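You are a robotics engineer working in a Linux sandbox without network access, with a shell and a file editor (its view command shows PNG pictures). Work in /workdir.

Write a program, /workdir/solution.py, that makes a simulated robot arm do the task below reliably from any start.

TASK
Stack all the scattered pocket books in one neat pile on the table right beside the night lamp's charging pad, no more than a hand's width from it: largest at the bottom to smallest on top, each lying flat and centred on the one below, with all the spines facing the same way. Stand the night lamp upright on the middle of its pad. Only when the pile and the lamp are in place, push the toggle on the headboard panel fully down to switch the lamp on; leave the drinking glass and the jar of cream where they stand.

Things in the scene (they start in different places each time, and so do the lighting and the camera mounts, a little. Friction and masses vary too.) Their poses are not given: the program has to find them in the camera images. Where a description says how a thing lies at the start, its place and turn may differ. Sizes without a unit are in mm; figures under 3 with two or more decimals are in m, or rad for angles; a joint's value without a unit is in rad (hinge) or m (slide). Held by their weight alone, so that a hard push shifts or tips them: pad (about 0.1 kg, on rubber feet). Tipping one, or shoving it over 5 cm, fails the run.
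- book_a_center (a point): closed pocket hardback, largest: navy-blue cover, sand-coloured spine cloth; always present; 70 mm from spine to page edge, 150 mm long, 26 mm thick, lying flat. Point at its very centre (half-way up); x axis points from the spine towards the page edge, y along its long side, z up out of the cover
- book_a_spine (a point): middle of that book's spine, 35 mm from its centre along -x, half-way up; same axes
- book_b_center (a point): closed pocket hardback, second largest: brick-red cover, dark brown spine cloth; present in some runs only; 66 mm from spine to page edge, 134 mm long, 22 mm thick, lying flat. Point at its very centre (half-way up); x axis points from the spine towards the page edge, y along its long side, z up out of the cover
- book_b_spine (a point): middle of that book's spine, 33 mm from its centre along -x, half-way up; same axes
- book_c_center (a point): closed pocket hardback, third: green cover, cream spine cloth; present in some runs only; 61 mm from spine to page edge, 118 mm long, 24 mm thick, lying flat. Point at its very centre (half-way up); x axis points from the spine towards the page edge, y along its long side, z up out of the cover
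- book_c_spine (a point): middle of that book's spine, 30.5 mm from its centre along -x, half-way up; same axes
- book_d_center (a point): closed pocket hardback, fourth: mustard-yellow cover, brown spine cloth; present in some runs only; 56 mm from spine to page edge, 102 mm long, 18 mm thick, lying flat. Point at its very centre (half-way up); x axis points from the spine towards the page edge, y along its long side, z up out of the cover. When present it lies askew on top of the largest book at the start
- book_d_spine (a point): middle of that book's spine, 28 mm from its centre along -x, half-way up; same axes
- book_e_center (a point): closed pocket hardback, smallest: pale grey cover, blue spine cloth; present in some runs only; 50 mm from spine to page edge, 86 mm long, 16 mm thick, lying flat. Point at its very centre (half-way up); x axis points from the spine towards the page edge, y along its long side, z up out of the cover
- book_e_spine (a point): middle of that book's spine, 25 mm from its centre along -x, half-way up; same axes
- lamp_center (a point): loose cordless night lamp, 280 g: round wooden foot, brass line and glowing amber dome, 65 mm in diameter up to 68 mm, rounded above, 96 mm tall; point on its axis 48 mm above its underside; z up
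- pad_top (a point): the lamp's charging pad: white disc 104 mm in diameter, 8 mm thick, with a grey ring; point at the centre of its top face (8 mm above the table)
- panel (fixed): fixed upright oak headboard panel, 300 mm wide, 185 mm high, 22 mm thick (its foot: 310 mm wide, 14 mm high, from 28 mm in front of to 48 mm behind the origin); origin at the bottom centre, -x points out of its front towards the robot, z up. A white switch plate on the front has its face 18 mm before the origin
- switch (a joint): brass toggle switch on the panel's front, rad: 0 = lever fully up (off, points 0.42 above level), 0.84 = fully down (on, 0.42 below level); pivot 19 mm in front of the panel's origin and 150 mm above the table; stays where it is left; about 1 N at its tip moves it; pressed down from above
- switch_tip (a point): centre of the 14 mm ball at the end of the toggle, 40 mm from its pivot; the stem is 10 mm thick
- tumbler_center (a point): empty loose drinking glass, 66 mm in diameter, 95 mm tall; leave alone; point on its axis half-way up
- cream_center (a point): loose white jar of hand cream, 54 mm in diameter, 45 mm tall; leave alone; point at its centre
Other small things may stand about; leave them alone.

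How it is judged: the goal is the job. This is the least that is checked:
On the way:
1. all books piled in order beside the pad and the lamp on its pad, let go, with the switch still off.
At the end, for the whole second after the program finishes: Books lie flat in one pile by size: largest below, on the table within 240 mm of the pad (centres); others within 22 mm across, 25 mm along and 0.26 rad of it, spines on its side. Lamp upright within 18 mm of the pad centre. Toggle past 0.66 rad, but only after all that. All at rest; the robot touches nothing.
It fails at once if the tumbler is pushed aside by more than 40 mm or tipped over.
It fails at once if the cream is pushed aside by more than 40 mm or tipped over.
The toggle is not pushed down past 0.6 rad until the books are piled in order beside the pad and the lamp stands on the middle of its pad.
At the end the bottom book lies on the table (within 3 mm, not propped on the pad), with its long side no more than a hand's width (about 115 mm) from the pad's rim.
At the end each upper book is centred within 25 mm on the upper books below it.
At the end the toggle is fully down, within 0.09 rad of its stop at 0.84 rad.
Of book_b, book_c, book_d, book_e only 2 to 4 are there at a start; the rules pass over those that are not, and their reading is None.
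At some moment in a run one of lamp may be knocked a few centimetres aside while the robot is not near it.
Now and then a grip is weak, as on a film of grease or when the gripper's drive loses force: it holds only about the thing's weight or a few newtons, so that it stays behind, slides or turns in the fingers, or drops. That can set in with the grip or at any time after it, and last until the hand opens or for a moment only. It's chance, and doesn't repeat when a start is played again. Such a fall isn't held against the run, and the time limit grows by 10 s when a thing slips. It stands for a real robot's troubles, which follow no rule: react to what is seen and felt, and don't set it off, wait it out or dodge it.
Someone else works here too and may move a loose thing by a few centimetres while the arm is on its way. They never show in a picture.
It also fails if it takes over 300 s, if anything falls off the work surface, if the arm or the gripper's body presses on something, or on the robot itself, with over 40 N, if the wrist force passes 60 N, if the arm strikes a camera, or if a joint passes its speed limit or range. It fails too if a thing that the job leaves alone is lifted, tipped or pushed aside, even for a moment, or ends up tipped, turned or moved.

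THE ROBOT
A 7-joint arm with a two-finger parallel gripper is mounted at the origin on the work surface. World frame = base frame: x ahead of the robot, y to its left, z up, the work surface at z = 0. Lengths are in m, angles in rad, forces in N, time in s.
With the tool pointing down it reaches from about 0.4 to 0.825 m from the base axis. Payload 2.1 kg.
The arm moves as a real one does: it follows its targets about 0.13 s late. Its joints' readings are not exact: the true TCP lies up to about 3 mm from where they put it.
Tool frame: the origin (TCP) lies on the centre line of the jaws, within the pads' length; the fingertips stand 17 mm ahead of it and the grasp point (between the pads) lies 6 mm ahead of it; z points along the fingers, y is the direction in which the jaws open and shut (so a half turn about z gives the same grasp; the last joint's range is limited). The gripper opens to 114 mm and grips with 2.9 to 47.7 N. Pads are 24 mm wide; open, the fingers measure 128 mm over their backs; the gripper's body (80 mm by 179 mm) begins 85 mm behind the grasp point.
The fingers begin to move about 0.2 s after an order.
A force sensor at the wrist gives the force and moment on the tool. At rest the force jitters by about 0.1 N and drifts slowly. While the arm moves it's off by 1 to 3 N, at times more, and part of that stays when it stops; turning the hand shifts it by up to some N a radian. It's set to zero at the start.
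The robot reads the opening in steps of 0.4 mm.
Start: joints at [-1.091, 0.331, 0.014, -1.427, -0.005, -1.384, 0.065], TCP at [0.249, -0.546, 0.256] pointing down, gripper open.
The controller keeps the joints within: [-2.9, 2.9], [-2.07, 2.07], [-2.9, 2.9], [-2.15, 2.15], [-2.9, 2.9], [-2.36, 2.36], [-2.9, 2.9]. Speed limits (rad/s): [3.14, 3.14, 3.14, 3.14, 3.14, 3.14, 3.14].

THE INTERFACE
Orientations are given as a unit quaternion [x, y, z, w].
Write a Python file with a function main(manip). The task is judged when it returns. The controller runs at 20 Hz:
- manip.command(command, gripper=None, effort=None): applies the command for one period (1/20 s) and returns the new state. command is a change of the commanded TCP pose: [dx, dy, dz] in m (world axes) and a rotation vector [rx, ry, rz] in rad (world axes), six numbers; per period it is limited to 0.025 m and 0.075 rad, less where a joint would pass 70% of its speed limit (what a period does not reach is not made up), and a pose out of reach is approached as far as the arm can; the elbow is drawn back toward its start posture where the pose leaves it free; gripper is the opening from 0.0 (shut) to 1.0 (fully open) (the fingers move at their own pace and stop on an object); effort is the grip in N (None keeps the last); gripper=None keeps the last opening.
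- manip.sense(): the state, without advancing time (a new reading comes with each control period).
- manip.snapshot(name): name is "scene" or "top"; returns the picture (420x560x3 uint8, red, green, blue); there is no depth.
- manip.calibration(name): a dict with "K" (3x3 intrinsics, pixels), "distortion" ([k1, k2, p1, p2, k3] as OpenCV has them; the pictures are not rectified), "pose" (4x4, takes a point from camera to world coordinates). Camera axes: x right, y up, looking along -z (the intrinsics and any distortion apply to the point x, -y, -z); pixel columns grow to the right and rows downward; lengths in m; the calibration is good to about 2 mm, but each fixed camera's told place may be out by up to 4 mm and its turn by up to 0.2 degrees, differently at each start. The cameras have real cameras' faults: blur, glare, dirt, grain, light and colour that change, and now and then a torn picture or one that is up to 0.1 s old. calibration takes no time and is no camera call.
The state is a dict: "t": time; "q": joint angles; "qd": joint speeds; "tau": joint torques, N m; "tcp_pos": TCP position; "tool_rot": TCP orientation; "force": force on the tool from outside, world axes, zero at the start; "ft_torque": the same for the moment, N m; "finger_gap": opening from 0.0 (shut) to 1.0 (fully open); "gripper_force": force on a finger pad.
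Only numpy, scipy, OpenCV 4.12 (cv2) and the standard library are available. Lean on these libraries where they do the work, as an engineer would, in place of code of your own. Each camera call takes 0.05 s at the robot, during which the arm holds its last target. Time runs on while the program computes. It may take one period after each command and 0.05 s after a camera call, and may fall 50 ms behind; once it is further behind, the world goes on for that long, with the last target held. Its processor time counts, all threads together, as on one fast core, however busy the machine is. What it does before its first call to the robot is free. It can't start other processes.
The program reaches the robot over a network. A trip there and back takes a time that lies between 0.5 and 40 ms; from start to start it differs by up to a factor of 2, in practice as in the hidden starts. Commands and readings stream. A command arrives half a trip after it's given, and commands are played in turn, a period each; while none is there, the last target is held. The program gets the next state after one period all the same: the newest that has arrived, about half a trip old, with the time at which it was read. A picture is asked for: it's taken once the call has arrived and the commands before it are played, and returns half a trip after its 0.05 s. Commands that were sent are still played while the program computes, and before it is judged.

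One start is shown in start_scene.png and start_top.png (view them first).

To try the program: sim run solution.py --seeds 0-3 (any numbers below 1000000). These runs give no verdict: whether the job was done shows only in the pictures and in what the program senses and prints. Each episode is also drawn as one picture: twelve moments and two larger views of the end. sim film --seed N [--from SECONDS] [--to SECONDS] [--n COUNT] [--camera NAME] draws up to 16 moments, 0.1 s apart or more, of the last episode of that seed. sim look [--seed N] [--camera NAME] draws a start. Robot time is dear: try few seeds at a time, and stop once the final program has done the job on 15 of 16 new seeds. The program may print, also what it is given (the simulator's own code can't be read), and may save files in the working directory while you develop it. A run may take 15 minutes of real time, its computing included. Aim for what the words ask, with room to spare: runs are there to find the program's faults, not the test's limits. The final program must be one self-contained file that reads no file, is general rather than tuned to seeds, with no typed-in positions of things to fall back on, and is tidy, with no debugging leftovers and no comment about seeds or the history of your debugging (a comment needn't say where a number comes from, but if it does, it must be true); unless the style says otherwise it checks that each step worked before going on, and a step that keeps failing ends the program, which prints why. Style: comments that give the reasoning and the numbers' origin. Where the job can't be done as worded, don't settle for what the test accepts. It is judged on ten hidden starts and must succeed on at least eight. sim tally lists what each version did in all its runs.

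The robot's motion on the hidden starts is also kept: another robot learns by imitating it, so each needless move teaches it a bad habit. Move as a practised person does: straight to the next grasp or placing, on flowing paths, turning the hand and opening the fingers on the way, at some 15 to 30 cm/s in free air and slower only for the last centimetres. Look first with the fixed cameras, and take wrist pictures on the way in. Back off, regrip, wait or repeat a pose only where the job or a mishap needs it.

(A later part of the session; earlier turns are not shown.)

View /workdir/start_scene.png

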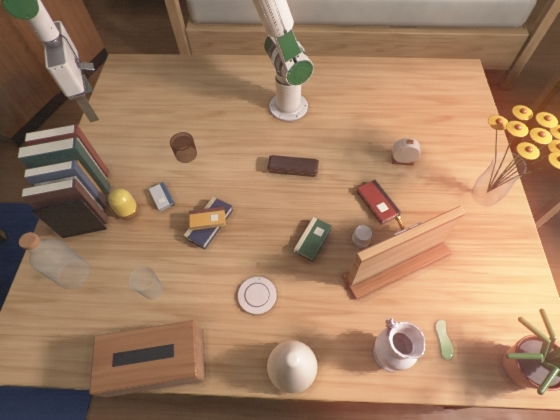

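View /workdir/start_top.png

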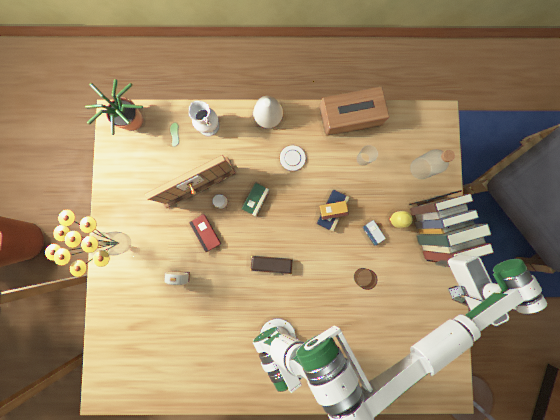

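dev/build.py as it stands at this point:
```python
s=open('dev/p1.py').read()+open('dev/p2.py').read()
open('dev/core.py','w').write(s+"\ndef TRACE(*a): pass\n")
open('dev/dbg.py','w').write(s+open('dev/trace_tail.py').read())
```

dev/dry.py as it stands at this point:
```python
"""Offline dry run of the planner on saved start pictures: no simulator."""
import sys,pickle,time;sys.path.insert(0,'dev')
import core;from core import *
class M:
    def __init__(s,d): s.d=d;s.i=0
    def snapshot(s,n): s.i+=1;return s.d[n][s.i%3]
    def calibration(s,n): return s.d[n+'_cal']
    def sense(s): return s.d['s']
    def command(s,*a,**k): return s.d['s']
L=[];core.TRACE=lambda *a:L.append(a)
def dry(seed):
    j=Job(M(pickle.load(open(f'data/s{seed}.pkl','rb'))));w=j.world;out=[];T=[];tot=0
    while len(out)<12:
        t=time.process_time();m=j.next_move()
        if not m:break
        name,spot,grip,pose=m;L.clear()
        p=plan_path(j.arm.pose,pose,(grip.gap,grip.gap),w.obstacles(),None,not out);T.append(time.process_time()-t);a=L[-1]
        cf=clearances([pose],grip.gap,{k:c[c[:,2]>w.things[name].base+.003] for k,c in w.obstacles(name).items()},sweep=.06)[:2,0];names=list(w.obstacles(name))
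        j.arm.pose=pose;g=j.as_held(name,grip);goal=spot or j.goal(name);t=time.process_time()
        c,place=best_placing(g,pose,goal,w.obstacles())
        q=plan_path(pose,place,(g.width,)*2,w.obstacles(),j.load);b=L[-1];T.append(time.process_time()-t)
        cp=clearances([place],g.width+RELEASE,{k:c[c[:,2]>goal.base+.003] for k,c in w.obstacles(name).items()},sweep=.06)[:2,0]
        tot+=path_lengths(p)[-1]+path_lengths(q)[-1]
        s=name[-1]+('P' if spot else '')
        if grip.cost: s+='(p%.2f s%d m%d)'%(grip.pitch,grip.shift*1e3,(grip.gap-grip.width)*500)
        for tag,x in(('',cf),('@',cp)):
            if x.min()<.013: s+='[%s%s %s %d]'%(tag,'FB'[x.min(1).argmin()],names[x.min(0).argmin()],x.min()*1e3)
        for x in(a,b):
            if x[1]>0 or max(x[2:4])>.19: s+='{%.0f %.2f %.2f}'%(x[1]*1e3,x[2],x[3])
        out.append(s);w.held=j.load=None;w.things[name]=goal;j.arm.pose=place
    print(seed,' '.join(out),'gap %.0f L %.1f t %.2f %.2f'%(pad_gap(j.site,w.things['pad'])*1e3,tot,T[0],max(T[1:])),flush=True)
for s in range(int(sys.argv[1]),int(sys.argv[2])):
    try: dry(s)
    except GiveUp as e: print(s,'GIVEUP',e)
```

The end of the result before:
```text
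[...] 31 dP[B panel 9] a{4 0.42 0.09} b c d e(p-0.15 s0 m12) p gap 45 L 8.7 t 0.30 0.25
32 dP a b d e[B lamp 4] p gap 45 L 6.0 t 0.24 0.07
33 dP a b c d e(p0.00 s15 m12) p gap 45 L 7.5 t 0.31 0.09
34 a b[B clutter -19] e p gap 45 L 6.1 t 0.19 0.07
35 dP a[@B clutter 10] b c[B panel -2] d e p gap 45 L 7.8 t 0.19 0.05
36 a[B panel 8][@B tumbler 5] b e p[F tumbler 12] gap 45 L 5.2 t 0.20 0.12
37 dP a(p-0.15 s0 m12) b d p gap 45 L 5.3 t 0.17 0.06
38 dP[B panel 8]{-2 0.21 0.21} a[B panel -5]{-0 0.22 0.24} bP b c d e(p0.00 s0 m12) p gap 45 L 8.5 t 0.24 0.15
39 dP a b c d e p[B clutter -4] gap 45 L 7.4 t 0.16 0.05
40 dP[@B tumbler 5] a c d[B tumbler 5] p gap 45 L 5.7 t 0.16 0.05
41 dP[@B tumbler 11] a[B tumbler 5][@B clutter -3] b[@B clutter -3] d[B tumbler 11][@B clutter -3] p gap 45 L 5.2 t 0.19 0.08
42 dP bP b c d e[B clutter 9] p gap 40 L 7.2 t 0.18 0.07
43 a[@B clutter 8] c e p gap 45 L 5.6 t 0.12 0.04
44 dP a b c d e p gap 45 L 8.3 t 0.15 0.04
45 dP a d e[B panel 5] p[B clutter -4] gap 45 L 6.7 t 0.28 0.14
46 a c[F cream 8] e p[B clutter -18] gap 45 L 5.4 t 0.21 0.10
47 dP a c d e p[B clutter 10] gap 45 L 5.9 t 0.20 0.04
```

```bash
cd /workdir; export OMP_NUM_THREADS=1; cat > dev/d2.py <<'E'
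import sys;sys.argv=['',0,0];sys.path.insert(0,'dev')
from dry import *
j=Job(M(pickle.load(open(f'data/s6.pkl','rb'))));w=j.world
t=w.things['lamp'];P=Pick(t,w.obstacles());j.site=choose_site(w)
r=P.best(j.arm.pose,j.goal('lamp'));print(r,vars(r[1]),len(P.grips),len(P.costs))
for g,p in P.grips[:30]: print(np.round(p,2),g.cost,hand_cost(p,g.gap,t,P.obstacles))
E
python3 dev/d2.py; grep -n "to_body" dev/p2.py
```

```text
(np.float64(-1466.9746794726484), <core.Grip object at 0x7f7101663e00>, array([ 5.21394293e-01, -4.62756517e-01,  2.50000000e-02,  1.11022302e-16,
        0.00000000e+00]), (np.float64(10.810567080974579), 'clutter')) {'turn': np.float64(0.0), 'pitch': 0, 'shift': 0, 'width': 0.065, 'gap': 0.091, 'tip_height': np.float64(0.025), 'hold_height': np.float64(0.0465), 'cost': 0.0} 111 1
[ 0.52 -0.46  0.02  0.    0.  ] 0.0 (np.float64(10.810567080974579), 'clutter')
[ 0.52 -0.46  0.02  0.39  0.  ] 0.0 (np.float64(3.1365228064775046), 'clutter')
[ 0.52 -0.46  0.02  0.79  0.  ] 0.0 (np.float64(5.7369095075148294e-05), 'clutter')
[ 0.52 -0.46  0.02  1.18  0.  ] 0.0 (np.float64(1.3090136236972123), 'clutter')
[ 0.52 -0.46  0.02  1.57  0.  ] 0.0 (np.float64(1.192765430065991), 'clutter')
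[ 0.52 -0.46  0.02  1.96  0.  ] 0.0 (np.float64(0.3649445663637888), 'clutter')
[ 0.52 -0.46  0.02 -3.14  0.  ] 0.0 (np.float64(10.810567639768124), 'clutter')
[ 0.52 -0.46  0.02 -2.75  0.  ] 0.0 (np.float64(3.1365208907360023), 'clutter')
[ 0.52 -0.46  0.02 -2.36  0.  ] 0.0 (np.float64(0.0), 'book_d')
[ 0.52 -0.46  0.02 -1.96  0.  ] 0.0 (np.float64(0.0), 'book_d')
[ 0.52 -0.46  0.02 -1.57  0.  ] 0.0 (np.float64(0.0), 'book_d')
[ 0.52 -0.46  0.02 -1.18  0.  ] 0.0 (np.float64(0.0), 'book_d')
[ 0.52 -0.46  0.02 -0.79  0.  ] 0.0 (np.float64(1.5867824296683544), 'clutter')
[ 0.52 -0.46  0.02 -0.39  0.  ] 0.0 (np.float64(9.814698822796345), 'clutter')
[ 0.52 -0.46  0.03  0.    0.15] 0.22499999999999998 (np.float64(10.965822279453278), 'clutter')
[ 0.52 -0.46  0.03  0.   -0.15] 0.22499999999999998 (np.float64(9.4310954362154), 'clutter')
[ 0.52 -0.46  0.03  0.39  0.15] 0.22499999999999998 (np.float64(11.158203534781933), 'clutter')
[ 0.52 -0.46  0.03  0.39 -0.15] 0.22499999999999998 (np.float64(0.16469580749566257), 'clutter')
[ 0.52 -0.46  0.03  0.79  0.15] 0.22499999999999998 (np.float64(9.452749989926815), 'clutter')
[ 0.52 -0.46  0.03  0.79 -0.15] 0.22499999999999998 (np.float64(0.0), 'book_d')
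[ 0.52 -0.46  0.03  1.18  0.15] 0.22499999999999998 (np.float64(9.25639683008194), 'clutter')
[ 0.52 -0.47  0.03  1.18 -0.15] 0.22499999999999998 (np.float64(0.012957851303059908), 'clutter')
[ 0.52 -0.46  0.03  1.57  0.15] 0.22499999999999998 (np.float64(10.110566779971123), 'clutter')
[ 0.52 -0.47  0.03  1.57 -0.15] 0.22499999999999998 (np.float64(0.00023161608467608605), 'clutter')
[ 0.52 -0.46  0.03 -3.14  0.15] 0.22499999999999998 (np.float64(9.431095995008945), 'clutter')
[ 0.52 -0.46  0.03 -3.14 -0.15] 0.22499999999999998 (np.float64(10.965821720659733), 'clutter')
[ 0.52 -0.46  0.03 -2.75  0.15] 0.22499999999999998 (np.float64(0.16469556150820291), 'clutter')
[ 0.52 -0.46  0.03 -2.75 -0.15] 0.22499999999999998 (np.float64(11.158203162252903), 'clutter')
[ 0.52 -0.46  0.03 -2.36  0.15] 0.22499999999999998 (np.float64(0.0), 'book_d')
[ 0.52 -0.46  0.03 -2.36 -0.15] 0.22499999999999998 (np.float64(9.452749989926815), 'clutter')
186:    for name, to_fingers, to_body in zip(clouds, fingers, body):
188:            costs[name] = crowding(to_body, .012)
190:            costs[name] = min(crowding(to_fingers, .02) + crowding(to_body, .025), 9 - 100 * min(to_fingers, to_body))
193:            costs[name] = crowding(to_fingers, wanted) + crowding(to_body, .03)
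```

```bash
cd /workdir; sed -i 's/9 - 100 \* min(to_fingers, to_body))/9 - 100 * min(to_fingers, to_body, 0))/' dev/p2.py; sed -i 's/(grip.gap-grip.width)\*500)/(grip.gap-grip.width)*500+.1)/' dev/dry.py; python3 dev/build.py; cat > dev/dryall.sh <<'E'
export OMP_NUM_THREADS=1; (python3 dev/dry.py 0 16 >/tmp/o1 & python3 dev/dry.py 16 32 >/tmp/o2 & python3 dev/dry.py 32 48 > /tmp/o3; wait); cat /tmp/o[123] | sed 's/ m13//g;s/p0.00 //g;s/ s0//g'
E
bash dev/dryall.sh
```

```text
0 dP b(s0 m8)[F book_d 11] c d e p gap 53 L 5.6 t 1.16 0.14
1 dP a c d e p gap 45 L 5.9 t 0.55 0.10
2 dP a c d e(p0.15) p gap 45 L 5.1 t 0.84 0.13
3 dP(s15) a(s30) b d(p-0.15) e p gap 45 L 6.2 t 1.34 0.14
4 dP a(p0.45) b d p gap 45 L 4.7 t 1.78 0.09
5 dP a b c(p0.60) d e p gap 45 L 7.3 t 2.04 0.23
6 dP a b d e p gap 45 L 5.4 t 0.95 0.18
7 dP a c d e p gap 45 L 4.8 t 1.23 0.08
8 dP a b c d e p gap 45 L 6.9 t 0.49 0.10
9 dP a(p0.30) b c d e p gap 45 L 7.3 t 2.01 0.09
10 dP(p0.30) a b c d(p0.30) e p gap 45 L 6.7 t 2.38 0.08
11 dP a b[F book_e 12] c(s-15)[F clutter 12] d e p gap 45 L 6.6 t 0.57 0.10
12 dP a b(p-0.15) c(s0 m8) d e p gap 45 L 6.9 t 1.82 0.08
13 dP a b(p-0.15) c d e p gap 45 L 6.7 t 0.59 0.09
14 dP(p-0.30) a(p0.30){5 0.34 0.34} p b d gap 45 L 5.2 t 1.47 0.34
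15 dP a(p-0.15) c(p-0.15) d e(p-0.15) p gap 45 L 4.9 t 0.61 0.09
16 a b c p gap 45 L 4.2 t 0.32 0.17
17 dP a(p-0.15) b(p-0.15) d e p gap 45 L 5.2 t 1.50 0.13
18 dP a b c{-4 0.12 0.24}{2 0.42 0.10} d e p gap 45 L 7.1 t 2.51 0.44
19 dP a b(s15) c d e(s0) p gap 45 L 6.4 t 1.29 0.16
20 dP a b c d e(s0) p gap 45 L 6.7 t 1.16 0.10
21 dP a[F book_b 12] b(p-0.15) c d e p gap 45 L 7.4 t 1.60 0.13
22 dP a b c d e(p-0.15) p gap 45 L 6.5 t 0.90 0.12
23 a c e p gap 45 L 3.4 t 0.99 0.15
24 a b e p gap 45 L 4.3 t 0.25 0.08
25 dP a b c d e(s0) p gap 45 L 7.1 t 0.52 0.09
26 dP a b c d e p gap 30 L 7.1 t 3.34 0.11
27 dP a b c d p gap 45 L 5.2 t 0.43 0.10
28 dP a(p-0.30 s15){6 0.15 0.35} b c d e p gap 30 L 7.7 t 2.59 0.26
29 dP a(s30) b c(p-0.45 s15) d e p gap 45 L 6.3 t 1.20 0.17
30 dP a(p0.30) b d p gap 45 L 4.4 t 0.51 0.08
31 dP(p0.15) a{0 0.41 0.08} b c d e(p-0.15) p gap 45 L 7.3 t 0.74 0.21
32 dP a b d e(s0) p gap 45 L 5.4 t 0.82 0.22
33 dP a b c d e p gap 45 L 6.7 t 0.64 0.10
34 a b(p-0.30 s30)[B panel 9] e p gap 45 L 4.5 t 0.57 0.10
35 dP a b c(p0.30) d e p gap 45 L 6.4 t 1.22 0.08
36 a(s-15) b e p gap 45 L 3.9 t 0.59 0.10
37 dP a(p-0.15) b d p gap 45 L 4.5 t 0.62 0.09
38 dP(p-0.15){-2 0.21 0.21} a(p-0.45){-5 0.23 0.23}{-3 0.24 0.24} b cP c d e(s-15) p gap 45 L 9.0 t 1.94 0.25
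39 dP a b c d e p gap 45 L 6.8 t 0.80 0.11
40 dP a c d p gap 45 L 3.5 t 0.66 0.08
41 dP a(p0.15 s-15) b d p gap 45 L 4.2 t 1.45 0.09
42 dP a b c d e(p-0.30) p gap 45 L 7.2 t 0.77 0.11
43 a c e p gap 45 L 3.7 t 0.62 0.08
44 dP a b c d e p gap 45 L 6.4 t 0.78 0.08
45 dP a d e(s0) p gap 45 L 4.9 t 0.53 0.10
46 a c(s0 m8) e p gap 45 L 3.8 t 0.39 0.10
47 dP a c d e p gap 45 L 4.9 t 0.88 0.08
```

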